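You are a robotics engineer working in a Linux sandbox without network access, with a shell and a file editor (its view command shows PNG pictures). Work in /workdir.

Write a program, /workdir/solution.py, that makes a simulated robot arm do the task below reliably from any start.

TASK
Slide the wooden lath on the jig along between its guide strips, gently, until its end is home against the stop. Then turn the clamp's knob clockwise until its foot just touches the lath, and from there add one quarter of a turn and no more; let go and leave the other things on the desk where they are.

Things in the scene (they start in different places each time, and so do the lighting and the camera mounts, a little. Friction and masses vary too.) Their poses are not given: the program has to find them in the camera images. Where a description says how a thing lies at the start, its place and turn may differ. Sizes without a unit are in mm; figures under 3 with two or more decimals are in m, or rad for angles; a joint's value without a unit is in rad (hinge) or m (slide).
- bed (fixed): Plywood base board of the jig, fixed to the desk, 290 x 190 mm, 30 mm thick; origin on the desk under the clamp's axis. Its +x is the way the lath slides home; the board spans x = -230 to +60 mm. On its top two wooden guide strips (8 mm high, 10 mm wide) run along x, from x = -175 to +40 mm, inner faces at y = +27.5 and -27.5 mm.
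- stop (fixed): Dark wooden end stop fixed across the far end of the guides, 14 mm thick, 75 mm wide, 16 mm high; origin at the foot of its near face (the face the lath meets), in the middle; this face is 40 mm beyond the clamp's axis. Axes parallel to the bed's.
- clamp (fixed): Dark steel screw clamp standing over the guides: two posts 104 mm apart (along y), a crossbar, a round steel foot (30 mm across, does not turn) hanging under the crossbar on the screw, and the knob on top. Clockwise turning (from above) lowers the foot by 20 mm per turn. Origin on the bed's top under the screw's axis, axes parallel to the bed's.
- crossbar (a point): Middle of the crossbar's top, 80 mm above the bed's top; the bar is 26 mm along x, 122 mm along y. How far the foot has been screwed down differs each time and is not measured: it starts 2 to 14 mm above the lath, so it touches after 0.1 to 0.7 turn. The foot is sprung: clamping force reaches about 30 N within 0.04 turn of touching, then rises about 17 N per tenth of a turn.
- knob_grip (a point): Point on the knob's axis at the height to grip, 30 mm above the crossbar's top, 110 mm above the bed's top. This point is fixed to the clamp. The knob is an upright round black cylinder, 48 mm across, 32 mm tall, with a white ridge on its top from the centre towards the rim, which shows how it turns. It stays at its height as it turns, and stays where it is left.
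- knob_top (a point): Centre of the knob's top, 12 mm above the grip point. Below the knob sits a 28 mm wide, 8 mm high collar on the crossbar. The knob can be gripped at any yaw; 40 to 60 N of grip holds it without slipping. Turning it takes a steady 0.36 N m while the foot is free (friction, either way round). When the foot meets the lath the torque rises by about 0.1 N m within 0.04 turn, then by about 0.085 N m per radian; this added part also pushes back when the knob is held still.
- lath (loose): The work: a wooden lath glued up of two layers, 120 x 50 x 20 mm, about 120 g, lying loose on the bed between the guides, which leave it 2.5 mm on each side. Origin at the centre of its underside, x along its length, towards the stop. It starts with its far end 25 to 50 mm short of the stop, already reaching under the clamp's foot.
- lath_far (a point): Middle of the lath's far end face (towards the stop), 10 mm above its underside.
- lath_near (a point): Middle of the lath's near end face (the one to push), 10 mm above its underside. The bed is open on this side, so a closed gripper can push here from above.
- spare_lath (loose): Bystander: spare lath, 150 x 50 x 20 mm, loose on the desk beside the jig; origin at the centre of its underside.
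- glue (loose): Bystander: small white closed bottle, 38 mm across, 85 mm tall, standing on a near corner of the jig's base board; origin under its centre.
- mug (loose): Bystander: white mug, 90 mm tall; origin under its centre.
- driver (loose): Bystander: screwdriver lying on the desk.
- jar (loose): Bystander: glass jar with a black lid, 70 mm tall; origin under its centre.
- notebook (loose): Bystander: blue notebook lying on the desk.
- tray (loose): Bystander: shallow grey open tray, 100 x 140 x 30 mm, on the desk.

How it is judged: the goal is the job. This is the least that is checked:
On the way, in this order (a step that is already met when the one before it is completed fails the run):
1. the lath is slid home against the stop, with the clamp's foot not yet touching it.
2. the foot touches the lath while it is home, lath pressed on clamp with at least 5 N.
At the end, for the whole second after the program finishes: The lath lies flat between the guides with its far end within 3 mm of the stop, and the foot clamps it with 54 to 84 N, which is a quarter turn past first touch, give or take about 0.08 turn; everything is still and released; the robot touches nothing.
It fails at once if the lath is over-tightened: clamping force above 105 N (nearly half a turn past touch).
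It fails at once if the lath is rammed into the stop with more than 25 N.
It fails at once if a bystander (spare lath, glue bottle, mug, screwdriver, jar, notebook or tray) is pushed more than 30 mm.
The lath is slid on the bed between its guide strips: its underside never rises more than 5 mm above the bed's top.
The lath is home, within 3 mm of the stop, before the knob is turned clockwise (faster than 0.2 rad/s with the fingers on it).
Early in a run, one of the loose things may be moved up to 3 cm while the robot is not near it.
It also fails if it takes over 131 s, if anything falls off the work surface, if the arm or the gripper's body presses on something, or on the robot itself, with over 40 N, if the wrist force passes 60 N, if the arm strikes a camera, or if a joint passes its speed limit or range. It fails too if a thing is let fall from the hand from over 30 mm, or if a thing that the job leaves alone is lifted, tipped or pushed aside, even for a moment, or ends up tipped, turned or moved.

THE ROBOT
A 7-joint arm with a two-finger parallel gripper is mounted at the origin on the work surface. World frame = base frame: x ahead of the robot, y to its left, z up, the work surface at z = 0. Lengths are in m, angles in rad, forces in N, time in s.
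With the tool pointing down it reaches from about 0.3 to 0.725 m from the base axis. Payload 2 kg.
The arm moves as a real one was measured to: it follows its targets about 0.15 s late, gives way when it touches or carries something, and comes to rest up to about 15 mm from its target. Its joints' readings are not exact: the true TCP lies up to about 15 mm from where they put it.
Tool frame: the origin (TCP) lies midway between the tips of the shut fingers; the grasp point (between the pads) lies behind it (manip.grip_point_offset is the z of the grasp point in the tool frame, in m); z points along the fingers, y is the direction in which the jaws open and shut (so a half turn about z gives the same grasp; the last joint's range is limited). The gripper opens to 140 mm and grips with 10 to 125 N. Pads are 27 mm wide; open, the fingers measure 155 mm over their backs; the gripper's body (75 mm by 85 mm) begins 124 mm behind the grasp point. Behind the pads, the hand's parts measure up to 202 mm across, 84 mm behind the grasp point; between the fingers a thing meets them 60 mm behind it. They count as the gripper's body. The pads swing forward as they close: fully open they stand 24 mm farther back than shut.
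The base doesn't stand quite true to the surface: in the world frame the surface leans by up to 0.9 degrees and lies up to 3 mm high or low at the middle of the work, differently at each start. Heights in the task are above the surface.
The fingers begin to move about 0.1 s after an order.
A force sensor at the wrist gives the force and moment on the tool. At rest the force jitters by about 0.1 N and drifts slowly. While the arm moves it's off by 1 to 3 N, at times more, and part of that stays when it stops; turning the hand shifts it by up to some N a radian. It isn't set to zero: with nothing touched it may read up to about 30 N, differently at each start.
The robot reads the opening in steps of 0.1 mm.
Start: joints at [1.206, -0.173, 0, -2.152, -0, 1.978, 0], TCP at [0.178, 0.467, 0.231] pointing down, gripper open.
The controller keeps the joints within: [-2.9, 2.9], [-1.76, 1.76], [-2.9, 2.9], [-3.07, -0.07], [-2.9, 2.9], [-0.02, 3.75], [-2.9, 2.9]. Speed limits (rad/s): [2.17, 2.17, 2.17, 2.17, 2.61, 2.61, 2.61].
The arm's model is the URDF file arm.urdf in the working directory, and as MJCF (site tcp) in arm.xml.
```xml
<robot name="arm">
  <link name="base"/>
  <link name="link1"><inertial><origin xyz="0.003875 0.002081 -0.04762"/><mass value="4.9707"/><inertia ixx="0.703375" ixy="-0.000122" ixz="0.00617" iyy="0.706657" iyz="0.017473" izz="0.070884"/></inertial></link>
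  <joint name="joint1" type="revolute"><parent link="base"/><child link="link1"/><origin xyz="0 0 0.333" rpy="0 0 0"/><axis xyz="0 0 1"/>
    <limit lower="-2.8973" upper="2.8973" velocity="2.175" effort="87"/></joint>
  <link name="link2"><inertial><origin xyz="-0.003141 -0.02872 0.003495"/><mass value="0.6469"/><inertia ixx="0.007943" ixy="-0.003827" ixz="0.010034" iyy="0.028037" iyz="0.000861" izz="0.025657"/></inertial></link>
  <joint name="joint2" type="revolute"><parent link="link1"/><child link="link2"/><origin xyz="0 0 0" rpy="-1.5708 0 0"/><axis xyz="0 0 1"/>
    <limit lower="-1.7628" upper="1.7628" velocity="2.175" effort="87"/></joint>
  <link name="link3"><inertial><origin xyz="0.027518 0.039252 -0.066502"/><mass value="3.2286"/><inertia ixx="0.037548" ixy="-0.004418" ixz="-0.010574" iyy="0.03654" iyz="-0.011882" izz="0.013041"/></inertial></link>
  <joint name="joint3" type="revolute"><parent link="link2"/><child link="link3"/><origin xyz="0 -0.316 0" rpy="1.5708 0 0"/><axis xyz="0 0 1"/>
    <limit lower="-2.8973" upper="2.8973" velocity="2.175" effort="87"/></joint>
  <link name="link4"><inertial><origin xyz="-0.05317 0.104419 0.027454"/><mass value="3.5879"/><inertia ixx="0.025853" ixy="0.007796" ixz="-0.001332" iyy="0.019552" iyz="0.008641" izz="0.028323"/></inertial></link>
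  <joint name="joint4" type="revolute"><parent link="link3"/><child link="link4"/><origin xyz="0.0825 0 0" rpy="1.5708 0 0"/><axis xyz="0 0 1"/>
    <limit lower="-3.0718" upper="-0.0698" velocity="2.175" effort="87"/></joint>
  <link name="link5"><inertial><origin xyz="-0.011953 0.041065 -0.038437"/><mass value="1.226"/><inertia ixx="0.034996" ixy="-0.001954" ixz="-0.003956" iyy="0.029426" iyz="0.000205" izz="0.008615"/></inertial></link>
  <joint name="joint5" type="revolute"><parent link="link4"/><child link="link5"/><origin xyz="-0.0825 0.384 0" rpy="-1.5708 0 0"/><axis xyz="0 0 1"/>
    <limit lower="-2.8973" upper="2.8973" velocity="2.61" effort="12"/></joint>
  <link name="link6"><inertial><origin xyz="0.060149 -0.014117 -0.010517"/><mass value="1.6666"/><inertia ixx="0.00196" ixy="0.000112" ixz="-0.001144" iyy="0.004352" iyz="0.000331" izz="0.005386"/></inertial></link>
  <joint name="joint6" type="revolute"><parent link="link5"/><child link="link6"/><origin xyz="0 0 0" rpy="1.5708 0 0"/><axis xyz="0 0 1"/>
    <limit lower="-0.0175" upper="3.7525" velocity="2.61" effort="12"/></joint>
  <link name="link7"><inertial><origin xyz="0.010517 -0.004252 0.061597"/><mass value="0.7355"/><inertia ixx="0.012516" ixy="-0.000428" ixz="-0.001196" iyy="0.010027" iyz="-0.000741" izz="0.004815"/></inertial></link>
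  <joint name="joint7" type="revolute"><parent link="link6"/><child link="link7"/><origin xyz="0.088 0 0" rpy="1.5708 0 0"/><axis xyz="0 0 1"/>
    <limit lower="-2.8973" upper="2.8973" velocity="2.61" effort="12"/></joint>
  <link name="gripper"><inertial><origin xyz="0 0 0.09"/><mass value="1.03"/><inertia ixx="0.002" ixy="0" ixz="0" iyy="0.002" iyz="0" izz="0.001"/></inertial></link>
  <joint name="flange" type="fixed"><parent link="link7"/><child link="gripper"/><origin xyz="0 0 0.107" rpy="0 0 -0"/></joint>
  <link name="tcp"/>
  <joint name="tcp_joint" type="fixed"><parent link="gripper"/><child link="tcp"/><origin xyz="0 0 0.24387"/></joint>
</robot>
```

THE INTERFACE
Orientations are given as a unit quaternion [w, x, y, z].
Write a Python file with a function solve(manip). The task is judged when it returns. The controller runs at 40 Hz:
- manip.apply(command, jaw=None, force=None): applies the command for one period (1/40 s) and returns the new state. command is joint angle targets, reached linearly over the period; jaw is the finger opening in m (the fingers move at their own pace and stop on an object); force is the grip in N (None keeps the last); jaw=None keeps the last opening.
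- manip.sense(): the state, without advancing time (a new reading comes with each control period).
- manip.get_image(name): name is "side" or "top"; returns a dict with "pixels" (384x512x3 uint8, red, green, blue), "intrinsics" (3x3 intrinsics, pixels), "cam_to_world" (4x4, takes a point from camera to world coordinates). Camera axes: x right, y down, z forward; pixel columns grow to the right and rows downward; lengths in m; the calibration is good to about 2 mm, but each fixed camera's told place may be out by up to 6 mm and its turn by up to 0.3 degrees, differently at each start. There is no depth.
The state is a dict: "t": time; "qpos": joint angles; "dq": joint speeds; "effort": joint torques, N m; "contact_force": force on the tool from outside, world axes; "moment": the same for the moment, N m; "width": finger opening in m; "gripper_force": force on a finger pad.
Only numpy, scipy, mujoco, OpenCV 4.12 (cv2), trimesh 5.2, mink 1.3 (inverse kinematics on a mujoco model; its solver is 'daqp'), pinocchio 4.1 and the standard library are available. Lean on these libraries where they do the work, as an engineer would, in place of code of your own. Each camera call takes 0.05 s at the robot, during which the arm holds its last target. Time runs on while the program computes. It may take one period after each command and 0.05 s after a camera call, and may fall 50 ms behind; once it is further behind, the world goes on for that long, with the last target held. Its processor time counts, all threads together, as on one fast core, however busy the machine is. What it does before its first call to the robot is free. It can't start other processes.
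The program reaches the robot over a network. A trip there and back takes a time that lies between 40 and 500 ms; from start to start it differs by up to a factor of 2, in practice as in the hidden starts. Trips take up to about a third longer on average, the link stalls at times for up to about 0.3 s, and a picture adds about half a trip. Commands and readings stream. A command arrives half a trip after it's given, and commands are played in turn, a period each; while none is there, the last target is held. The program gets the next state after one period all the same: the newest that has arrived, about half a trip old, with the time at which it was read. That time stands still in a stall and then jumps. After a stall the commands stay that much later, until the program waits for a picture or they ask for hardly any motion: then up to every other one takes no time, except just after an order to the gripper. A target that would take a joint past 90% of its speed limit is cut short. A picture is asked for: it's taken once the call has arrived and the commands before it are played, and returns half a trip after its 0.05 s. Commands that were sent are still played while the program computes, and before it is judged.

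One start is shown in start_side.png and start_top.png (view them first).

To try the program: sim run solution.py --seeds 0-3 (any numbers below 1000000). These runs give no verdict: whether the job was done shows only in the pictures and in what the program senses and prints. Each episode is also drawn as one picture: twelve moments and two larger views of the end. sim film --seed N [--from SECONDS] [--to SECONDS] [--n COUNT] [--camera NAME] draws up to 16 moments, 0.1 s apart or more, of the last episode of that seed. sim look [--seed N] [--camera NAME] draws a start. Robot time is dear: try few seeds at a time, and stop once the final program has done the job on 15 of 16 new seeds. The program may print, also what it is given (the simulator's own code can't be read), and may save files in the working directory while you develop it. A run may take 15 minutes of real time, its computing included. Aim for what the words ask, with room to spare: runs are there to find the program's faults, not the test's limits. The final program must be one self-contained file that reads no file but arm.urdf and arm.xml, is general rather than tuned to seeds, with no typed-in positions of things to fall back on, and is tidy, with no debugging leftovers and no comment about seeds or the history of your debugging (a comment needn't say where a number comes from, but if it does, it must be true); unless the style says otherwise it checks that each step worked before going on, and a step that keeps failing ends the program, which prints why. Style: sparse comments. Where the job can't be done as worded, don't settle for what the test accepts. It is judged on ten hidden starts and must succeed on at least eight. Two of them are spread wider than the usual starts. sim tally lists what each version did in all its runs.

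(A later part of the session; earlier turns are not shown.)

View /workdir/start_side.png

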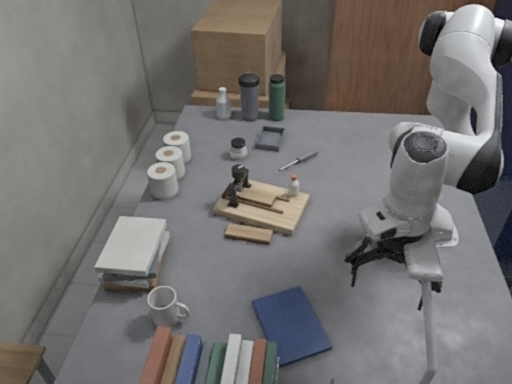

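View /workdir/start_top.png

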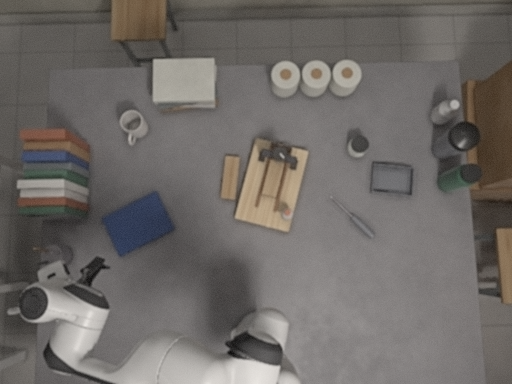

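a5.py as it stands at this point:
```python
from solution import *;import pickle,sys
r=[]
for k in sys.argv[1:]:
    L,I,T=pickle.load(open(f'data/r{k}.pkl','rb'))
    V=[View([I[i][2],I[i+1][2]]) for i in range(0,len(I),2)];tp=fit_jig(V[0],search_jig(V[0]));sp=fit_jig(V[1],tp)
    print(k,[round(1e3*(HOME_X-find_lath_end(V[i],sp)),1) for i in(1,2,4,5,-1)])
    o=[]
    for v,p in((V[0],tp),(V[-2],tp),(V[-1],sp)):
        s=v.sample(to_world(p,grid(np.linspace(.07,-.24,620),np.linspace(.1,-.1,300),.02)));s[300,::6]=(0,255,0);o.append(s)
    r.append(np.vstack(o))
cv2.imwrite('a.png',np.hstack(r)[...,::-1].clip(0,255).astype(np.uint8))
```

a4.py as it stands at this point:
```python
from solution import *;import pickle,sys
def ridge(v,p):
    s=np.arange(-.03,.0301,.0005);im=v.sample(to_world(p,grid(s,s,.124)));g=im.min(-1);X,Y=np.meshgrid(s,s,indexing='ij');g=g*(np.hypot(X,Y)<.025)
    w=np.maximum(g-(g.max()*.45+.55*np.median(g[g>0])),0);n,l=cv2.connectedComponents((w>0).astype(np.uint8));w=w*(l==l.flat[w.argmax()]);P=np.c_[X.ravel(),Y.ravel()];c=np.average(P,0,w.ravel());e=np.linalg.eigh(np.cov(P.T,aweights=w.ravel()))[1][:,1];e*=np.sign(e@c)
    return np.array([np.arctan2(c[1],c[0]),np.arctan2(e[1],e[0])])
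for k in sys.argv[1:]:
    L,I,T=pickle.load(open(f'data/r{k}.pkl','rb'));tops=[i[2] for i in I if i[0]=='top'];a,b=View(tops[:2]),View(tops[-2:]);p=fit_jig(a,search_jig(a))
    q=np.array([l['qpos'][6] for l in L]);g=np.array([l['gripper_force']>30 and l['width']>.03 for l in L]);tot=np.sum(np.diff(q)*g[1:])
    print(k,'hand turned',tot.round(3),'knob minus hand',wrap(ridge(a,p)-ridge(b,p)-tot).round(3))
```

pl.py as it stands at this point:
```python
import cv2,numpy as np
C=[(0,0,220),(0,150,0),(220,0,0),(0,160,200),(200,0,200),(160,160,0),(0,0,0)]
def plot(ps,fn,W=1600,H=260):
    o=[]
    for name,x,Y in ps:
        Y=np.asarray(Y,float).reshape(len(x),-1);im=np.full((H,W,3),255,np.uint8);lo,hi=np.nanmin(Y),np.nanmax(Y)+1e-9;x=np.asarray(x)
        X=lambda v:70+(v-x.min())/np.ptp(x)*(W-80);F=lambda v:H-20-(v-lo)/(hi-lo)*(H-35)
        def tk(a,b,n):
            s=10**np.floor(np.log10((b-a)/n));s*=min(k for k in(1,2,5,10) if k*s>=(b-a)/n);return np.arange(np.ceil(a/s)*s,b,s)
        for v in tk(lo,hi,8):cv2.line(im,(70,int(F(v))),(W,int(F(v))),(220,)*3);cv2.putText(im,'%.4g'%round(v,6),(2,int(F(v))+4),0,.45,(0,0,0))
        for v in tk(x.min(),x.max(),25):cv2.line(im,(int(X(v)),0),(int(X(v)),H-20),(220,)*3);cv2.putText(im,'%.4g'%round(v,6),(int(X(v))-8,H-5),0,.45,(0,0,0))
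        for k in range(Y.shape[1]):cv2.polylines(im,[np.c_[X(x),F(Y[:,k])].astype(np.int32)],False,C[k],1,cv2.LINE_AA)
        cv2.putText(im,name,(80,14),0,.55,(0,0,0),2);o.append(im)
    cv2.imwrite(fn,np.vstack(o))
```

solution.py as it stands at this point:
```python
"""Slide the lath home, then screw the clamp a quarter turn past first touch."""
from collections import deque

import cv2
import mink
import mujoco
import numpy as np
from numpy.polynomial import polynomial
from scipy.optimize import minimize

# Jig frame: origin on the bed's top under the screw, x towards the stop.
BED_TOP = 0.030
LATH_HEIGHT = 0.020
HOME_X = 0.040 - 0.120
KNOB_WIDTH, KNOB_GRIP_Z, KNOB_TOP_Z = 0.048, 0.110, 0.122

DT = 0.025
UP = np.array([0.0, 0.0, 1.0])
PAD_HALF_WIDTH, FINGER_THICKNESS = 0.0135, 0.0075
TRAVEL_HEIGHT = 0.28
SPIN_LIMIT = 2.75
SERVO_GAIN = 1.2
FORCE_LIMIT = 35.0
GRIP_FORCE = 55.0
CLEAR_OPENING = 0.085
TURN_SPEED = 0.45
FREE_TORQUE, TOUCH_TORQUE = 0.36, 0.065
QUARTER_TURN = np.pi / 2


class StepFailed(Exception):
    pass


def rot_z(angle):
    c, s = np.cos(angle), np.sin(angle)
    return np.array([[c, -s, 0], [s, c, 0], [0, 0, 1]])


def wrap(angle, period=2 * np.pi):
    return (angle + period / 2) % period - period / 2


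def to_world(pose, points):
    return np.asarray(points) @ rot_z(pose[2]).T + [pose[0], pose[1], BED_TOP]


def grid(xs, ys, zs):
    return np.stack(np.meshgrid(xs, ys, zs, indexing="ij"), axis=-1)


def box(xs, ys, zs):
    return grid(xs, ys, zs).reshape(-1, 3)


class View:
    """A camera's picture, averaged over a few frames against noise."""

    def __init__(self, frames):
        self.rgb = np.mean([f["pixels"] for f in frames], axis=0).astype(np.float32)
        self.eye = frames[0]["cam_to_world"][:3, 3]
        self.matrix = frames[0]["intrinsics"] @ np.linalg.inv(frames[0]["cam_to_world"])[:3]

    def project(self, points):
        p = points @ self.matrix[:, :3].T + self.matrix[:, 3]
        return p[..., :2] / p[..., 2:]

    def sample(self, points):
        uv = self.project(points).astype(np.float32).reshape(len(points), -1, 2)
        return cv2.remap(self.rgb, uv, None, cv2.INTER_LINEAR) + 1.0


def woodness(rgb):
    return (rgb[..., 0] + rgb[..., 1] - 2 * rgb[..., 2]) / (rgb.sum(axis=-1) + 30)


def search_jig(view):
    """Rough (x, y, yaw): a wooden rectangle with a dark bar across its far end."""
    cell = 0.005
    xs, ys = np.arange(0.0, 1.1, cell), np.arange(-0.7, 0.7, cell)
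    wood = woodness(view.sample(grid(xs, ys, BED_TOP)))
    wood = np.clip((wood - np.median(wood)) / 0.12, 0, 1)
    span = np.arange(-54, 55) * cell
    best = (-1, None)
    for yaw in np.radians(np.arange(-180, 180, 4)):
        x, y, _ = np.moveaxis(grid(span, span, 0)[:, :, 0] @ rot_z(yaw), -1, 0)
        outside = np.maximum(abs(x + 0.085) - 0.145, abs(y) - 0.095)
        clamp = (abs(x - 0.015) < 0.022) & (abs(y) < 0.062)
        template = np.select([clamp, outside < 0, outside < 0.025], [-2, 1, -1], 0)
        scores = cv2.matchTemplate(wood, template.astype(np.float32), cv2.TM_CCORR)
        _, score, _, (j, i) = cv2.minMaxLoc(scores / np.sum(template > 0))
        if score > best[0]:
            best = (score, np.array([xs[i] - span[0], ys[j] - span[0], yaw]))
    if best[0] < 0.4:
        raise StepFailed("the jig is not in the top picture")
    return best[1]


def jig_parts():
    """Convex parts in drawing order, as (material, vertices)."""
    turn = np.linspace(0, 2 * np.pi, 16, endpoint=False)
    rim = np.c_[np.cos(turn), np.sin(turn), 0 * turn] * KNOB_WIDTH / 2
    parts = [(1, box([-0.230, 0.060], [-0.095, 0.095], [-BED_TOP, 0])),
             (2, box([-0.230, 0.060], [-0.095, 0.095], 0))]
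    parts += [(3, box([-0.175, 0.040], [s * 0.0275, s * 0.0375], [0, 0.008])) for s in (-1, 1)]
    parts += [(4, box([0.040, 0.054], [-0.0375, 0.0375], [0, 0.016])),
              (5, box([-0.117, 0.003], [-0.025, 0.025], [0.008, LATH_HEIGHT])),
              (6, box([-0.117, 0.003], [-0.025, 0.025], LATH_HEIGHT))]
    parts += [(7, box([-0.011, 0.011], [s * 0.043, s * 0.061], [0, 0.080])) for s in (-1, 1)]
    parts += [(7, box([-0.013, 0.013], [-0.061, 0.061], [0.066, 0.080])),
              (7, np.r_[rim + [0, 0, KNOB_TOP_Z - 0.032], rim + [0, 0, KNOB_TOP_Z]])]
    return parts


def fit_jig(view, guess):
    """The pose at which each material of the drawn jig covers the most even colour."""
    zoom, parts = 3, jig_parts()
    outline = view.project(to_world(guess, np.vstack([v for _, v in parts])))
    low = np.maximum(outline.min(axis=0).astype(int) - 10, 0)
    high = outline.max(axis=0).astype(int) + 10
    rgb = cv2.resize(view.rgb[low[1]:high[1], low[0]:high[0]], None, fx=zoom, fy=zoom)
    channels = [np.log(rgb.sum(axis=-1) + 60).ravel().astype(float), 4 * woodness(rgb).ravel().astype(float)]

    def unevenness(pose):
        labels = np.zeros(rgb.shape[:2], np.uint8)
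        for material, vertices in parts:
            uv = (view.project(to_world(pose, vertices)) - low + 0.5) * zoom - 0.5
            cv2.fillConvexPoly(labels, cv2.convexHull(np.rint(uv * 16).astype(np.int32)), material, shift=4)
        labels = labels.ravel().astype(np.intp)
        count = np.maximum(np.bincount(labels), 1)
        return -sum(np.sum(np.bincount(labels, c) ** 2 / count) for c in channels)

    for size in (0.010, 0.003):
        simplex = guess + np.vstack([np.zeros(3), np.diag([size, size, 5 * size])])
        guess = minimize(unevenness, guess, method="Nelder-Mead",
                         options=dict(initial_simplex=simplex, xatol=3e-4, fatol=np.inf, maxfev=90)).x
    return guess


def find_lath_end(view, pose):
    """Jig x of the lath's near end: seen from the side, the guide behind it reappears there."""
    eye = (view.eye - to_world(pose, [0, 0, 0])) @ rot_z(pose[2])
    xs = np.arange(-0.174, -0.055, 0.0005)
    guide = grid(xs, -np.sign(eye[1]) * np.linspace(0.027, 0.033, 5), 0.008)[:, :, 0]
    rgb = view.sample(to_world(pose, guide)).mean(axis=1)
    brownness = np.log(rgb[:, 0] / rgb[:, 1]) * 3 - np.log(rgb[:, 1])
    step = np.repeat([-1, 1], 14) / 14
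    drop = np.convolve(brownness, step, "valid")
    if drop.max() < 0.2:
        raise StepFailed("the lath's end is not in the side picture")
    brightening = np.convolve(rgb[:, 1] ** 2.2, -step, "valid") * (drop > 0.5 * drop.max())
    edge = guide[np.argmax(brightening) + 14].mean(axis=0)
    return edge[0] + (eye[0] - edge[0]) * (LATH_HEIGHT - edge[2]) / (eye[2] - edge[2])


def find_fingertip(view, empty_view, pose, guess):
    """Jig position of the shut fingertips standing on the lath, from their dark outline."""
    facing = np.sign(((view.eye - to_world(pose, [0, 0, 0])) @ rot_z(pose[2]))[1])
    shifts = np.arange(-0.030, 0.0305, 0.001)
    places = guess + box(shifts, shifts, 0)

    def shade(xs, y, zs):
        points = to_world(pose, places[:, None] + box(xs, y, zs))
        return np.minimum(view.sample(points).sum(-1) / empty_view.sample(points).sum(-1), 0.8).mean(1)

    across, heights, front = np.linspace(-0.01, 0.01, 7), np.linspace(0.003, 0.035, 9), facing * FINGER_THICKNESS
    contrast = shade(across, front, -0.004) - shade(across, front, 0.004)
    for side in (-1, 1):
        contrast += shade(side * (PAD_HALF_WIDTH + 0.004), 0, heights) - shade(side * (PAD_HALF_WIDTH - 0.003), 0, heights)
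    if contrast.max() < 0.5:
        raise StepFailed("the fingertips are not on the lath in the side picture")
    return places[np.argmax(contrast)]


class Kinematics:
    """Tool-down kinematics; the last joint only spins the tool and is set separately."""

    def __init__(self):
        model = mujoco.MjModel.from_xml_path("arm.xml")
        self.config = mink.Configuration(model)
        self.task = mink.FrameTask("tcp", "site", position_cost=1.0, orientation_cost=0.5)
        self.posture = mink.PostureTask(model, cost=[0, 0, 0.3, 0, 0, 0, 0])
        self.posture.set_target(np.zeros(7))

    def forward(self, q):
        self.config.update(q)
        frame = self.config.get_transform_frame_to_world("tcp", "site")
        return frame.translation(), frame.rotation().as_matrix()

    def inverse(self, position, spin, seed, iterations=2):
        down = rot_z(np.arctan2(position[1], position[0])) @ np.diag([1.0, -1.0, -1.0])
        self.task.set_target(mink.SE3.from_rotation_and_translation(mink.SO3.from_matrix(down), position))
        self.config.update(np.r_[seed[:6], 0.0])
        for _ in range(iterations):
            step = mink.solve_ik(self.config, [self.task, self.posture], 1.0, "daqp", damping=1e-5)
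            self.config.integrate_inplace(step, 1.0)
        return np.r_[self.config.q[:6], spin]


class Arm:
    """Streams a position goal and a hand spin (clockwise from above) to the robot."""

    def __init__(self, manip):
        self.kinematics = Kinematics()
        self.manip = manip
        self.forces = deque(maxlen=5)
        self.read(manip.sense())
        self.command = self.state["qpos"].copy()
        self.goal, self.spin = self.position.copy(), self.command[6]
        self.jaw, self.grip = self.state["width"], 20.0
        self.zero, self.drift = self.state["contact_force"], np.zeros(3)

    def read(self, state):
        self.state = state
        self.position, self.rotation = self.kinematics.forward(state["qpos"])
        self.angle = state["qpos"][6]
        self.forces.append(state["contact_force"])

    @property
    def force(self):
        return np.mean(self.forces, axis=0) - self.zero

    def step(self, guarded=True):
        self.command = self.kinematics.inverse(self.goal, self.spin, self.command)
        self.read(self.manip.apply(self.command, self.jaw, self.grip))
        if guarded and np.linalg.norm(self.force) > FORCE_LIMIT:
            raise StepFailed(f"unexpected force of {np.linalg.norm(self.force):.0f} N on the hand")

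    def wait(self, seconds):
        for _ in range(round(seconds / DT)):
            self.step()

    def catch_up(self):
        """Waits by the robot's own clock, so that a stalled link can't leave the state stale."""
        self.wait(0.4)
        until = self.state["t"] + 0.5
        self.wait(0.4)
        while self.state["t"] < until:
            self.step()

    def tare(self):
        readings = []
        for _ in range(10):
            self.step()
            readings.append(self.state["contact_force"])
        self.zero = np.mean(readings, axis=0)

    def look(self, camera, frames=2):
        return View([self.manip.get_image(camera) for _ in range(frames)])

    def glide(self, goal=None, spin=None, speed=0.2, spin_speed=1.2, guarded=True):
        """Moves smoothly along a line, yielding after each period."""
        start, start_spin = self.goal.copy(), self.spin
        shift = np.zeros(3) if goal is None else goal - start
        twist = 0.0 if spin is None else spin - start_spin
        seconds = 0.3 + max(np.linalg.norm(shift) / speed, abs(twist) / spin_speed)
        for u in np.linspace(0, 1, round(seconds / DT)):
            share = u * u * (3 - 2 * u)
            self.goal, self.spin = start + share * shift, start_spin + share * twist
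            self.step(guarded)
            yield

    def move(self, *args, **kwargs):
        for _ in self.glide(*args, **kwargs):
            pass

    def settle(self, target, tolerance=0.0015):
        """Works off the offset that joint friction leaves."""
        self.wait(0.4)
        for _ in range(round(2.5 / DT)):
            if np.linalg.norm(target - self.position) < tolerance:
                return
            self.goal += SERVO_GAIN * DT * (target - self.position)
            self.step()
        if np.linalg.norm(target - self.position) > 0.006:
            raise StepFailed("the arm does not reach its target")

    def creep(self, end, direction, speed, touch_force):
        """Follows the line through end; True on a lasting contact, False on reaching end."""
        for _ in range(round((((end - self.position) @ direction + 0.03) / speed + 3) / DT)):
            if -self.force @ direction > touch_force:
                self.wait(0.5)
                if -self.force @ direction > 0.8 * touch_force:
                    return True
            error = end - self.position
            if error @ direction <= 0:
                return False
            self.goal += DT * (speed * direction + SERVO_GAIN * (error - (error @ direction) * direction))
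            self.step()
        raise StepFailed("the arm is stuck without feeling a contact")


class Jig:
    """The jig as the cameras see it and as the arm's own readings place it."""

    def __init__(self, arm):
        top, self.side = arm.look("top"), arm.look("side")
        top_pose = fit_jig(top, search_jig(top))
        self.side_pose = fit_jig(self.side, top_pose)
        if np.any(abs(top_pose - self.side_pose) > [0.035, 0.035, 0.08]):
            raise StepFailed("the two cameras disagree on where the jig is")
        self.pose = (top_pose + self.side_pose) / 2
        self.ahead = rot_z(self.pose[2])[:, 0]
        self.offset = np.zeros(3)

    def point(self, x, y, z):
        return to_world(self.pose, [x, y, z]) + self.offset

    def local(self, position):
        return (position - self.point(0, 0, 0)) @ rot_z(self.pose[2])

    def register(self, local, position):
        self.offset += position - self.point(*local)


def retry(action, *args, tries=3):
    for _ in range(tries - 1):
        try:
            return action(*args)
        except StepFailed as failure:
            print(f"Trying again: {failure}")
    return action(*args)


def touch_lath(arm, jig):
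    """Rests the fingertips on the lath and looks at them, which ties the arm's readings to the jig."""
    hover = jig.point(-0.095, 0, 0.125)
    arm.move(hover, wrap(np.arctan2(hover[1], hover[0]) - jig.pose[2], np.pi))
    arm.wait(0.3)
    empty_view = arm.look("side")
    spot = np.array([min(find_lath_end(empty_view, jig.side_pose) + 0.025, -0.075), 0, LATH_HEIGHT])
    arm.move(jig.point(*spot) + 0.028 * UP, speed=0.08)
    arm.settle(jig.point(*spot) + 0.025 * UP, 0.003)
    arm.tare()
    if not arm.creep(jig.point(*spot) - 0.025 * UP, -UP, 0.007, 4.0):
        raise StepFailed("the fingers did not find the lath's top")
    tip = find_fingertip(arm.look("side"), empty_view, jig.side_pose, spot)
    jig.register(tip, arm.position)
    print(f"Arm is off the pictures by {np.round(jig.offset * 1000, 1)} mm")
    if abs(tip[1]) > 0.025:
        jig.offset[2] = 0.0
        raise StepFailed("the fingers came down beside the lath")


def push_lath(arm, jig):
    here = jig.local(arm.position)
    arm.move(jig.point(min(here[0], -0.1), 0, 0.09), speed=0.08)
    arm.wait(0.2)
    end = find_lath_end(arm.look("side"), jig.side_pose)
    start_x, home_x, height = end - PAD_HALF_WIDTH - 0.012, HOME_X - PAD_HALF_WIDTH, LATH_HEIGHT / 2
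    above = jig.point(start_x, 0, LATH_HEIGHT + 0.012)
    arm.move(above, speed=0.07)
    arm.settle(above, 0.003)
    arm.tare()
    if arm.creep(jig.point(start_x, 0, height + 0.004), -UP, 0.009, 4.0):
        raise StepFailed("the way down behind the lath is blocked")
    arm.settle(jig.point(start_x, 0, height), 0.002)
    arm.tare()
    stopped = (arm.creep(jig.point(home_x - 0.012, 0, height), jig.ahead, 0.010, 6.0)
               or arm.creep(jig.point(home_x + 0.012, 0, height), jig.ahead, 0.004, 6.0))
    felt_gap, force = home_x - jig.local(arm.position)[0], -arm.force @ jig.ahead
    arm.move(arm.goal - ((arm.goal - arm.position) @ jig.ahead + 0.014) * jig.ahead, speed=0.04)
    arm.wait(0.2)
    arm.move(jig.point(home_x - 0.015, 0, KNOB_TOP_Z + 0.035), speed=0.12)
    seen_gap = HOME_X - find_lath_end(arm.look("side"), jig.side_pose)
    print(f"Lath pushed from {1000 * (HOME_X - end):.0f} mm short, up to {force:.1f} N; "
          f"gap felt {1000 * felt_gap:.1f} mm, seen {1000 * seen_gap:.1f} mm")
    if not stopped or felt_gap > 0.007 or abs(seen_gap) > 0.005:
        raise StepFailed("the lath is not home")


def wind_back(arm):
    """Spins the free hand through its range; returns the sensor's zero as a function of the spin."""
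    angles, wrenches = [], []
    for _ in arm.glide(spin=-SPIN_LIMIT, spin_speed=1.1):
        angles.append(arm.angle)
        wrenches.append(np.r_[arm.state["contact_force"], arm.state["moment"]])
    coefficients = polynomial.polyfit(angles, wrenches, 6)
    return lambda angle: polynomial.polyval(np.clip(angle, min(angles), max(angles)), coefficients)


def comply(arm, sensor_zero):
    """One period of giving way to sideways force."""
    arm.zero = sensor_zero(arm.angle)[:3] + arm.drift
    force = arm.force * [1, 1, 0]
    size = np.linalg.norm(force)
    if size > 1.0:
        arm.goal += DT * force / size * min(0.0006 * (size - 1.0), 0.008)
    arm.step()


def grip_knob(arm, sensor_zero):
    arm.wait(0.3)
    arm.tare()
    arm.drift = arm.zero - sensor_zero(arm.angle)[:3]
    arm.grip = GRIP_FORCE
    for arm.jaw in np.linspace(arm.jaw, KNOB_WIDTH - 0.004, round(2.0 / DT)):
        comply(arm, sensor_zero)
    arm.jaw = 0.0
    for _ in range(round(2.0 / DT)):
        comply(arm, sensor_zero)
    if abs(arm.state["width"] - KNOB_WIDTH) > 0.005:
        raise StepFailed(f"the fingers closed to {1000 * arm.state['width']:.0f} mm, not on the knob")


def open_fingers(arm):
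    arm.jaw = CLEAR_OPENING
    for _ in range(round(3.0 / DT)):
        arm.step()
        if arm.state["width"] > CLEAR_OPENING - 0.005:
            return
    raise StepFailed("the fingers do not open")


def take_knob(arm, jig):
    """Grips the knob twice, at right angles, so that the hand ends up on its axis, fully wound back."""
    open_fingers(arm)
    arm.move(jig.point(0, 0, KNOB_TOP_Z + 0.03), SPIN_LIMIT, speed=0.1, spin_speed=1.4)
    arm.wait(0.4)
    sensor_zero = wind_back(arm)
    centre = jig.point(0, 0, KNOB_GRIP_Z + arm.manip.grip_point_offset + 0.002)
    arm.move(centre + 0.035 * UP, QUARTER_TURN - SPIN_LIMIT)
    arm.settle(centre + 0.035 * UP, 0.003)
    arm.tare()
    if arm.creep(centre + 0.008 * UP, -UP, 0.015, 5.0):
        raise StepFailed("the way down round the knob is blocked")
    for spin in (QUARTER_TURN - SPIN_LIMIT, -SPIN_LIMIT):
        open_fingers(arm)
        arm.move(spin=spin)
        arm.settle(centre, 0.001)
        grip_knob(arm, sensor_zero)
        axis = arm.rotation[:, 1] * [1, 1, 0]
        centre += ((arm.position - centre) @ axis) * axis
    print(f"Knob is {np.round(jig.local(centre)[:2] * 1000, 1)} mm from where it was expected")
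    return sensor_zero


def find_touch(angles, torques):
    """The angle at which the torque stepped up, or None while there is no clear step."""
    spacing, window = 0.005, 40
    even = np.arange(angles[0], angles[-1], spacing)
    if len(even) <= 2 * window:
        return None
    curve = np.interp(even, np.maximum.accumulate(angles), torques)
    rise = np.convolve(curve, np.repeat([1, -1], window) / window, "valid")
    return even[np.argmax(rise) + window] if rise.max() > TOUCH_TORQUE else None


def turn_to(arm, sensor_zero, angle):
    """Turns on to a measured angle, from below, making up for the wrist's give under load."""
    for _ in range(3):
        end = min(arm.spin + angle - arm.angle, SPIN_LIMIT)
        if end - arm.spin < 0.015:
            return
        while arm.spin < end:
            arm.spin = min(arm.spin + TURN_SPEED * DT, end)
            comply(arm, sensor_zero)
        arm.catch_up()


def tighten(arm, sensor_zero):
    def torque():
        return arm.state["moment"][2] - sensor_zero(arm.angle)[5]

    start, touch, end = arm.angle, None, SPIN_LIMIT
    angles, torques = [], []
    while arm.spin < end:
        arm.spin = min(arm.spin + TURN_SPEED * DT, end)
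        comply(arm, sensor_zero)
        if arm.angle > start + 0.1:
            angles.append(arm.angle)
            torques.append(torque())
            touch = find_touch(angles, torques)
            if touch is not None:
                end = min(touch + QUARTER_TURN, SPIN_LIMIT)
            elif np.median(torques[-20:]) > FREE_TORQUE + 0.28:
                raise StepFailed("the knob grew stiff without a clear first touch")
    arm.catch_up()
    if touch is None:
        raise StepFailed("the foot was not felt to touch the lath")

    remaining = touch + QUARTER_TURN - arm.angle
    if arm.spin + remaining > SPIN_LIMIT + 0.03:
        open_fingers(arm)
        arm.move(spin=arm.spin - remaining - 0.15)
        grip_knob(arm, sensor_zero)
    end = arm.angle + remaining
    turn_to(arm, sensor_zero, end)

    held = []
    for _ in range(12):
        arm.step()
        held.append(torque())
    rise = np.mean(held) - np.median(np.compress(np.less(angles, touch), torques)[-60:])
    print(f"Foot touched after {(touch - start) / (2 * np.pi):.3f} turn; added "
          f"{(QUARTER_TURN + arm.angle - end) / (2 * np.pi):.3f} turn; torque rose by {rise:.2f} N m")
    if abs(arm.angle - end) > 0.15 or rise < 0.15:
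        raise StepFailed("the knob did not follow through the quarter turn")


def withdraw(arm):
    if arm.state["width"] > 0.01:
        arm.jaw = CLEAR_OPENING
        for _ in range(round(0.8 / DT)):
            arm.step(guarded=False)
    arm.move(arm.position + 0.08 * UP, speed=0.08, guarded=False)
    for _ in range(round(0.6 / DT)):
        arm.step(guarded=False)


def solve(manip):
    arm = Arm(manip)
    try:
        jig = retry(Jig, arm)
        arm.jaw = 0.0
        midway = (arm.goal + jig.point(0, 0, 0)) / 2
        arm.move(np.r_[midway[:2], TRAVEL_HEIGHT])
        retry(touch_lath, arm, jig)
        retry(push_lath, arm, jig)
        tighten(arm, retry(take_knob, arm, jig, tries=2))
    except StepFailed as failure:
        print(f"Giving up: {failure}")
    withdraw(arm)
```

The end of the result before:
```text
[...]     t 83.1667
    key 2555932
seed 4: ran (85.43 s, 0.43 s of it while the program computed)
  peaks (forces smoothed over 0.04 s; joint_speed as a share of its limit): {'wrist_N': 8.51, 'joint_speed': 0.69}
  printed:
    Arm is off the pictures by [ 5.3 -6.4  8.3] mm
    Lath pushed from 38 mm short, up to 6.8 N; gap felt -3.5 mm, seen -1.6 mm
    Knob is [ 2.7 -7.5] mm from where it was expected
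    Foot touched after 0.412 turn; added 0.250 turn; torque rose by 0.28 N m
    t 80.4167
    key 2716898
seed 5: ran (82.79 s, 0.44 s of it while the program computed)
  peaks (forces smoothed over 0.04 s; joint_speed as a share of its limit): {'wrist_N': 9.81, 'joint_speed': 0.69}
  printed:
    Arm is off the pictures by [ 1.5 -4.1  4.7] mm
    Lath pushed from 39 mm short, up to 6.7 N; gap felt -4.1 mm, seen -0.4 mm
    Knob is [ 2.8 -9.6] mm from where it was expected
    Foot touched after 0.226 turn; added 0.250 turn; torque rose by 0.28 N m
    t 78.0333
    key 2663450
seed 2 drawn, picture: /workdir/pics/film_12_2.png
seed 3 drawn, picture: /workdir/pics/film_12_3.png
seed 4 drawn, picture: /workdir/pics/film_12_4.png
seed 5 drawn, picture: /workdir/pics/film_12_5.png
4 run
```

```bash
cd /workdir; K="2738660 2766015 2629628 2555932 2716898 2663450"; python a5.py $K; python a4.py $K; cat > a6.py <<'E'
from solution import *;import pickle,sys;from pl import plot
r=[];ps=[];Kn=Kinematics()
for k in sys.argv[1:]:
    L,I,T=pickle.load(open(f'data/r{k}.pkl','rb'))
    V=[View([I[i][2],I[i+1][2]]) for i in range(0,len(I),2)];tp=fit_jig(V[0],search_jig(V[0]));sp=fit_jig(V[1],tp)
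    tip=find_fingertip(V[3],V[2],sp,np.array([find_lath_end(V[2],sp)+.025,0,.02]));v=V[3]
    im=cv2.resize(v.rgb,None,fx=10,fy=10,interpolation=cv2.INTER_CUBIC);c=(v.project(to_world(sp,tip))*10).astype(int)
    cv2.polylines(im,[cv2.convexHull(np.rint((v.project(to_world(sp,tip+box([-.0135,.0135],[-.0075,.0075],[0,.04])))+.5)*10-.5).astype(np.int32))],True,(0,255,0))
    r.append(im[c[1]-300:c[1]+100,c[0]-150:c[0]+150])
    M=[l for l in L if I[9][1]+4<l['t']<I[10][1]];P=np.array([Kn.forward(l['qpos'])[0] for l in M])@rot_z(tp[2])*1e3;F=np.array([l['contact_force'] for l in M])@rot_z(tp[2]);F-=F[0];i=F[:,0].argmin()
    ps.append((k+' xyz Fx Fz',np.array([l['t'] for l in M]),np.c_[(P-P[i]).clip(-8,8),F[:,0],F[:,2]]))
plot(ps,'b.png',W=300*len(r),H=200)
cv2.imwrite('b.png',np.vstack([np.hstack(r)[...,::-1].clip(0,255).astype(np.uint8),cv2.imread('b.png')]))
E
python a6.py $K
```

View /workdir/a.png

View /workdir/b.png

```text
2738660 [np.float64(28.6), np.float64(29.1), np.float64(29.1), np.float64(0.9), np.float64(1.4)]
2766015 [np.float64(42.8), np.float64(42.8), np.float64(42.3), np.float64(2.8), np.float64(2.8)]
2629628 [np.float64(36.6), np.float64(36.6), np.float64(36.6), np.float64(-1.9), np.float64(-1.4)]
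2555932 [np.float64(36.0), np.float64(36.0), np.float64(36.0), np.float64(-3.0), np.float64(-3.0)]
2716898 [np.float64(38.4), np.float64(38.4), np.float64(38.4), np.float64(-1.6), np.float64(-1.6)]
2663450 [np.float64(38.7), np.float64(38.7), np.float64(38.7), np.float64(-0.4), np.float64(0.1)]
2738660 hand turned 3.983 knob minus hand [ 0.229 -0.037]
2766015 hand turned 5.676 knob minus hand [0.029 0.005]
2629628 hand turned 4.068 knob minus hand [ 0.306 -0.045]
2555932 hand turned 4.884 knob minus hand [0.231 0.021]
2716898 hand turned 4.163 knob minus hand [ 0.152 -0.029]
2663450 hand turned 2.993 knob minus hand [ 0.247 -0.032]
```

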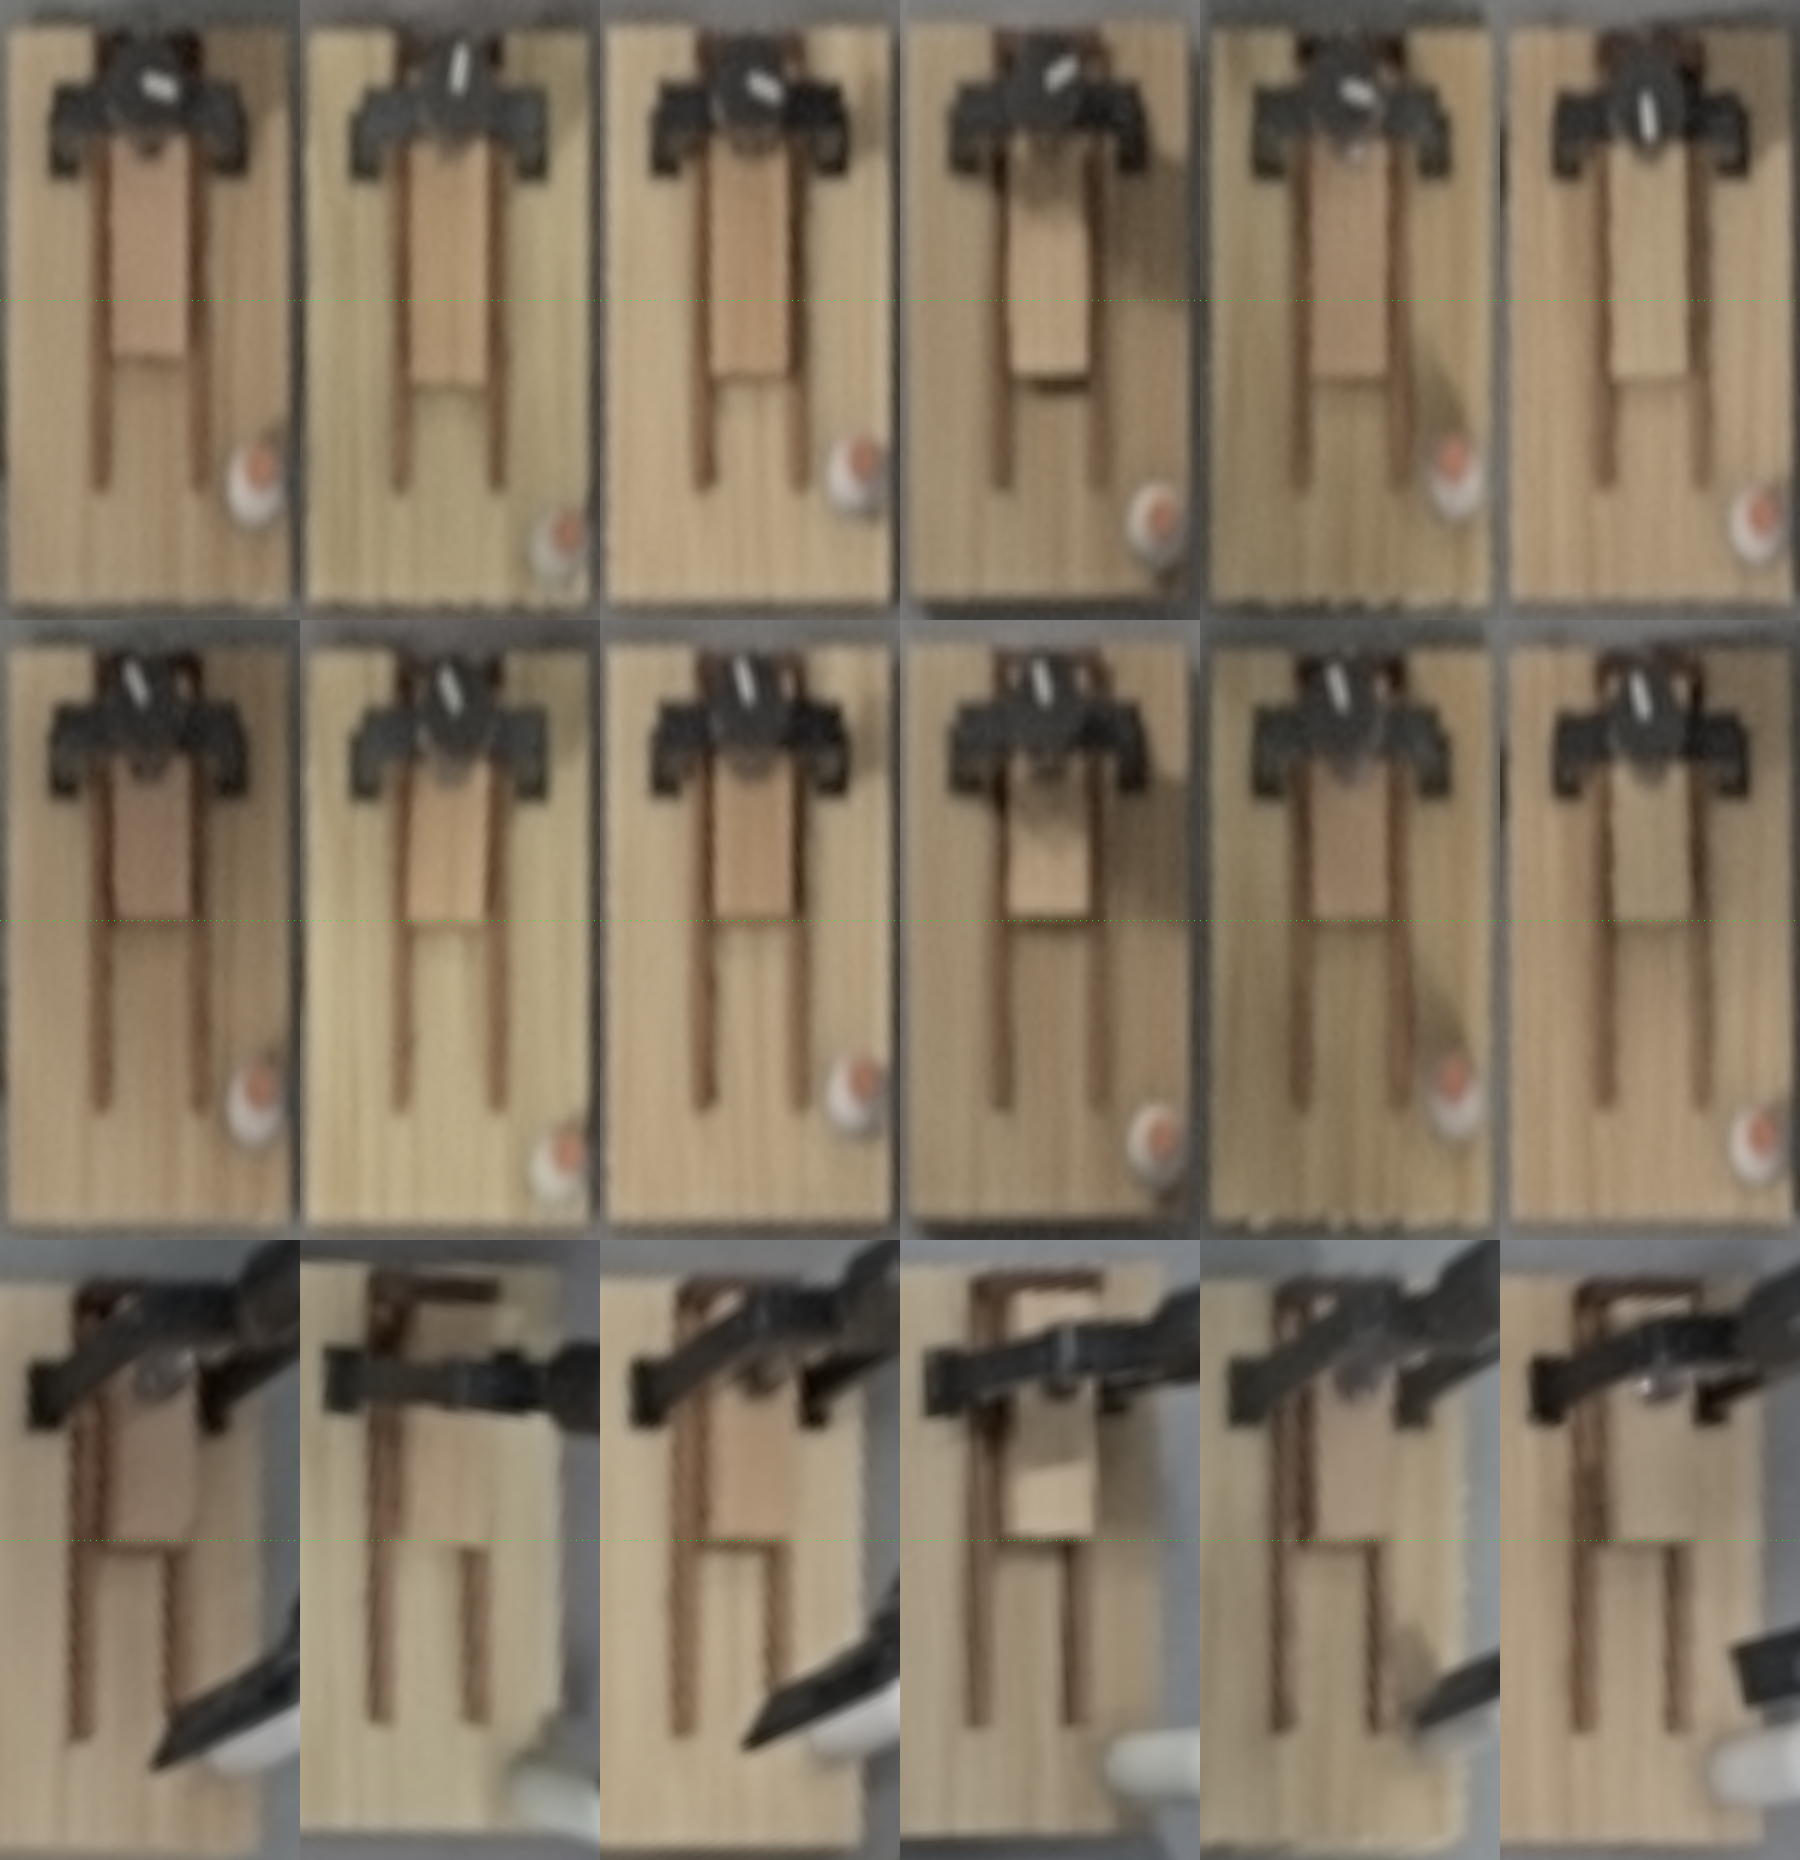

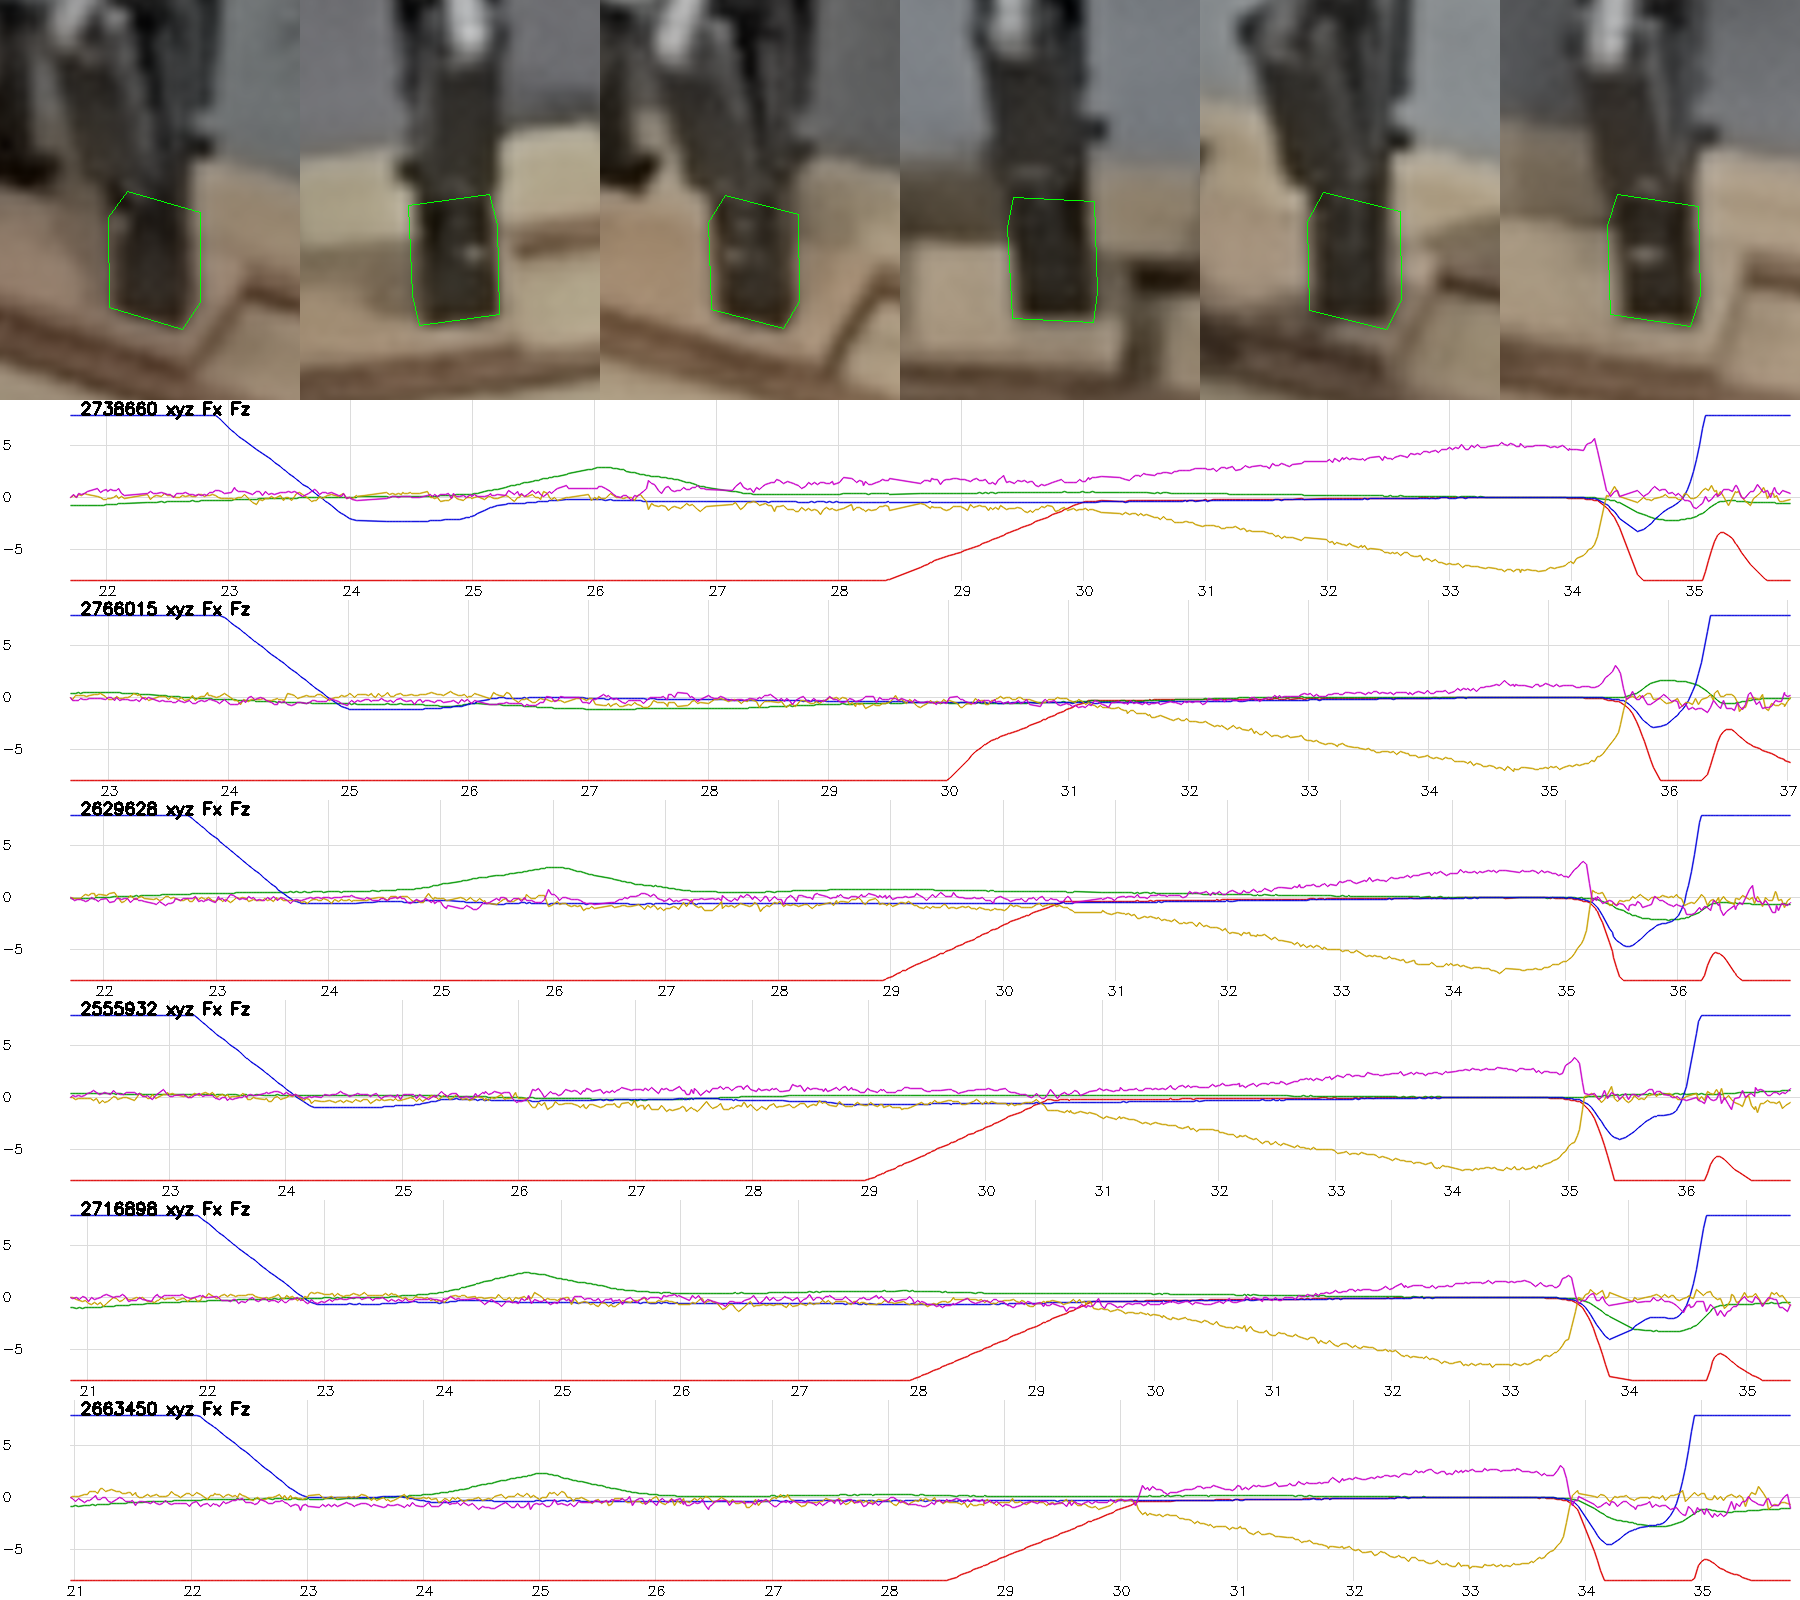

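```bash
cd /workdir; python - <<'E'
s=open('solution.py').read()
def rep(a,b):
    global s
    assert s.count(a)==1,a
    s=s.replace(a,b)
a=s.index('def find_fingertip');b=s.index('class Kinematics')
s=s[:a]+'''def find_fingertip(view, empty_view, pose, guess):
    """Jig position of the shut fingertips, from their dark outline, given their height."""
    shifts = np.arange(-0.045, 0.045, 0.001)
    places = guess + box(shifts, shifts, 0)

    def light(xs, zs):
        points = to_world(pose, places[:, None] + box(xs, 0, zs))
        return np.minimum(view.sample(points).sum(-1) / empty_view.sample(points).sum(-1), 0.8).mean(1)

    across, heights = np.linspace(-0.01, 0.01, 7), np.linspace(0.003, 0.035, 9)
    contrast = light(across, -0.004) - light(across, 0.004)
    for side in (-1, 1):
        contrast += light(side * (PAD_HALF_WIDTH + 0.003), heights)
        contrast -= light(side * (PAD_HALF_WIDTH - 0.004), heights)
    if contrast.max() < 0.4:
        raise StepFailed("the fingertips are not over the lath in the side picture")
    return places[np.argmax(contrast)]


'''+s[b:]
rep("PAD_HALF_WIDTH, FINGER_THICKNESS = 0.0135, 0.0075","PAD_HALF_WIDTH = 0.0135")
a=s.index('    arm.move(jig.point(*spot) + 0.028');b=s.index('def push_lath')
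s=s[:a]+'''    above = spot + 0.025 * UP
    arm.move(jig.point(*above), speed=0.08)
    arm.wait(0.5)
    view = arm.look("side")
    jig.register(find_fingertip(view, empty_view, jig.side_pose, jig.local(arm.position)), arm.position)
    arm.move(jig.point(*above), speed=0.05)
    arm.settle(jig.point(*above), 0.003)
    arm.tare()
    if not arm.creep(jig.point(*spot) - 0.025 * UP, -UP, 0.007, 4.0):
        raise StepFailed("the fingers did not find the lath's top")
    tip = find_fingertip(arm.look("side"), empty_view, jig.side_pose, spot)
    if np.any(abs(tip - spot) > 0.022):
        jig.offset[2] += (arm.position[2] - jig.point(*spot)[2]) / 2
        raise StepFailed("the fingers came down at the lath's edge")
    jig.register(tip, arm.position)


'''+s[b:]
rep("hover = jig.point(-0.095, 0, 0.125)","hover = jig.point(-0.1, 0, 0.15)")
rep('''        return View([self.manip.get_image(camera) for _ in range(frames)])
''','''        view = View([self.manip.get_image(camera) for _ in range(frames)])
        self.read(self.manip.sense())
        return view
''')
rep("jig.ahead + 0.014) * jig.ahead, speed=0.04)","jig.ahead + 0.022) * jig.ahead, speed=0.03)")
rep("jig.point(home_x - 0.015, 0, KNOB","jig.point(home_x - 0.025, 0, KNOB")
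rep("home_x + 0.012, 0, height), jig.ahead, 0.004","home_x + 0.018, 0, height), jig.ahead, 0.005")
rep("felt_gap > 0.007 or abs(seen_gap) > 0.005","max(felt_gap, seen_gap) > 0.007 or felt_gap + seen_gap > 2 * 0.003")
rep('''top, self.side = arm''','top, side = arm');rep("fit_jig(self.side,","fit_jig(side,")
rep('''    print(f"Knob is {np.round(jig.local(centre)[:2] * 1000, 1)} mm from where it was expected")
''','')
rep('''    for arm.jaw in np.linspace(arm.jaw, KNOB_WIDTH - 0.004, round(2.0 / DT)):
''','''    for opening in np.linspace(CLEAR_OPENING, KNOB_WIDTH - 0.004, round(2.0 / DT)):
        arm.jaw = opening
''')
rep("arm.settle(centre, 0.001)","arm.settle(centre)")
open('solution.py','w').write(s)
E
cat >> wrap_.py <<'E'
_rg=Jig.register;J=[]
def rg(s,l,p):
    _rg(s,l,p);J.append(s);print('  tip',(l*1e3).round(1),'offset',(s.offset*1e3).round(1))
Jig.register=rg
_tt=tighten
def tighten(a,z):
    print('  knob',(J[0].local(a.position)*1e3).round(1),'pose',J[0].pose.round(3));_tt(a,z)
E
cat > inj_.py <<'E'
_ji=Jig.__init__
def ji(s,a):
    _ji(s,a);s.pose[:2]+=INJ[:2];s.offset[2]=INJ[2]
Jig.__init__=ji
E
(cat solution.py wrap_.py inj_.py; echo "INJ=[.012,.018,-.008]")>i1.py; (cat solution.py wrap_.py inj_.py; echo "INJ=[-.015,-.035,.018]")>i2.py; sim run i1.py --seeds 6; sim run i2.py --seeds 7
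```

```text
seed 6: ran (91.62 s, 0.52 s of it while the program computed)
  peaks (forces smoothed over 0.04 s; joint_speed as a share of its limit): {'wrist_N': 9.09, 'joint_speed': 0.69}
  printed:
      tip [-102.2   45.    44.1] offset [ -9.6 -43.5  -8. ]
      tip [-101.3  -17.    20. ] offset [-11.8 -26.6   7.3]
    Lath pushed from 50 mm short, up to 7.4 N; gap felt -2.4 mm, seen -0.1 mm
      knob [ 1.4 -2.1 94.8] pose [ 0.625 -0.132 -0.059]
    Foot touched after 0.131 turn; added 0.250 turn; torque rose by 0.36 N m
    t 85.0083
    key 3107727
seed 6 drawn, picture: /workdir/pics/film_13_6.png
1 run
seed 7: ran (94.67 s, 0.53 s of it while the program computed)
  peaks (forces smoothed over 0.04 s; joint_speed as a share of its limit): {'wrist_N': 8.14, 'joint_speed': 0.68}
  printed:
      tip [-110.2  -38.9   44.5] offset [16.9 34.7 18. ]
      tip [-99.5   9.   20. ] offset [19.8 25.9  9.8]
    Lath pushed from 40 mm short, up to 6.9 N; gap felt -1.3 mm, seen -3.0 mm
      knob [-0.1 -2.1 94.4] pose [ 0.62   0.128 -0.163]
    Foot touched after 0.484 turn; added 0.250 turn; torque rose by 0.30 N m
    t 89.0333
    key 2411666
seed 7 drawn, picture: /workdir/pics/film_14_7.png
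1 run
```

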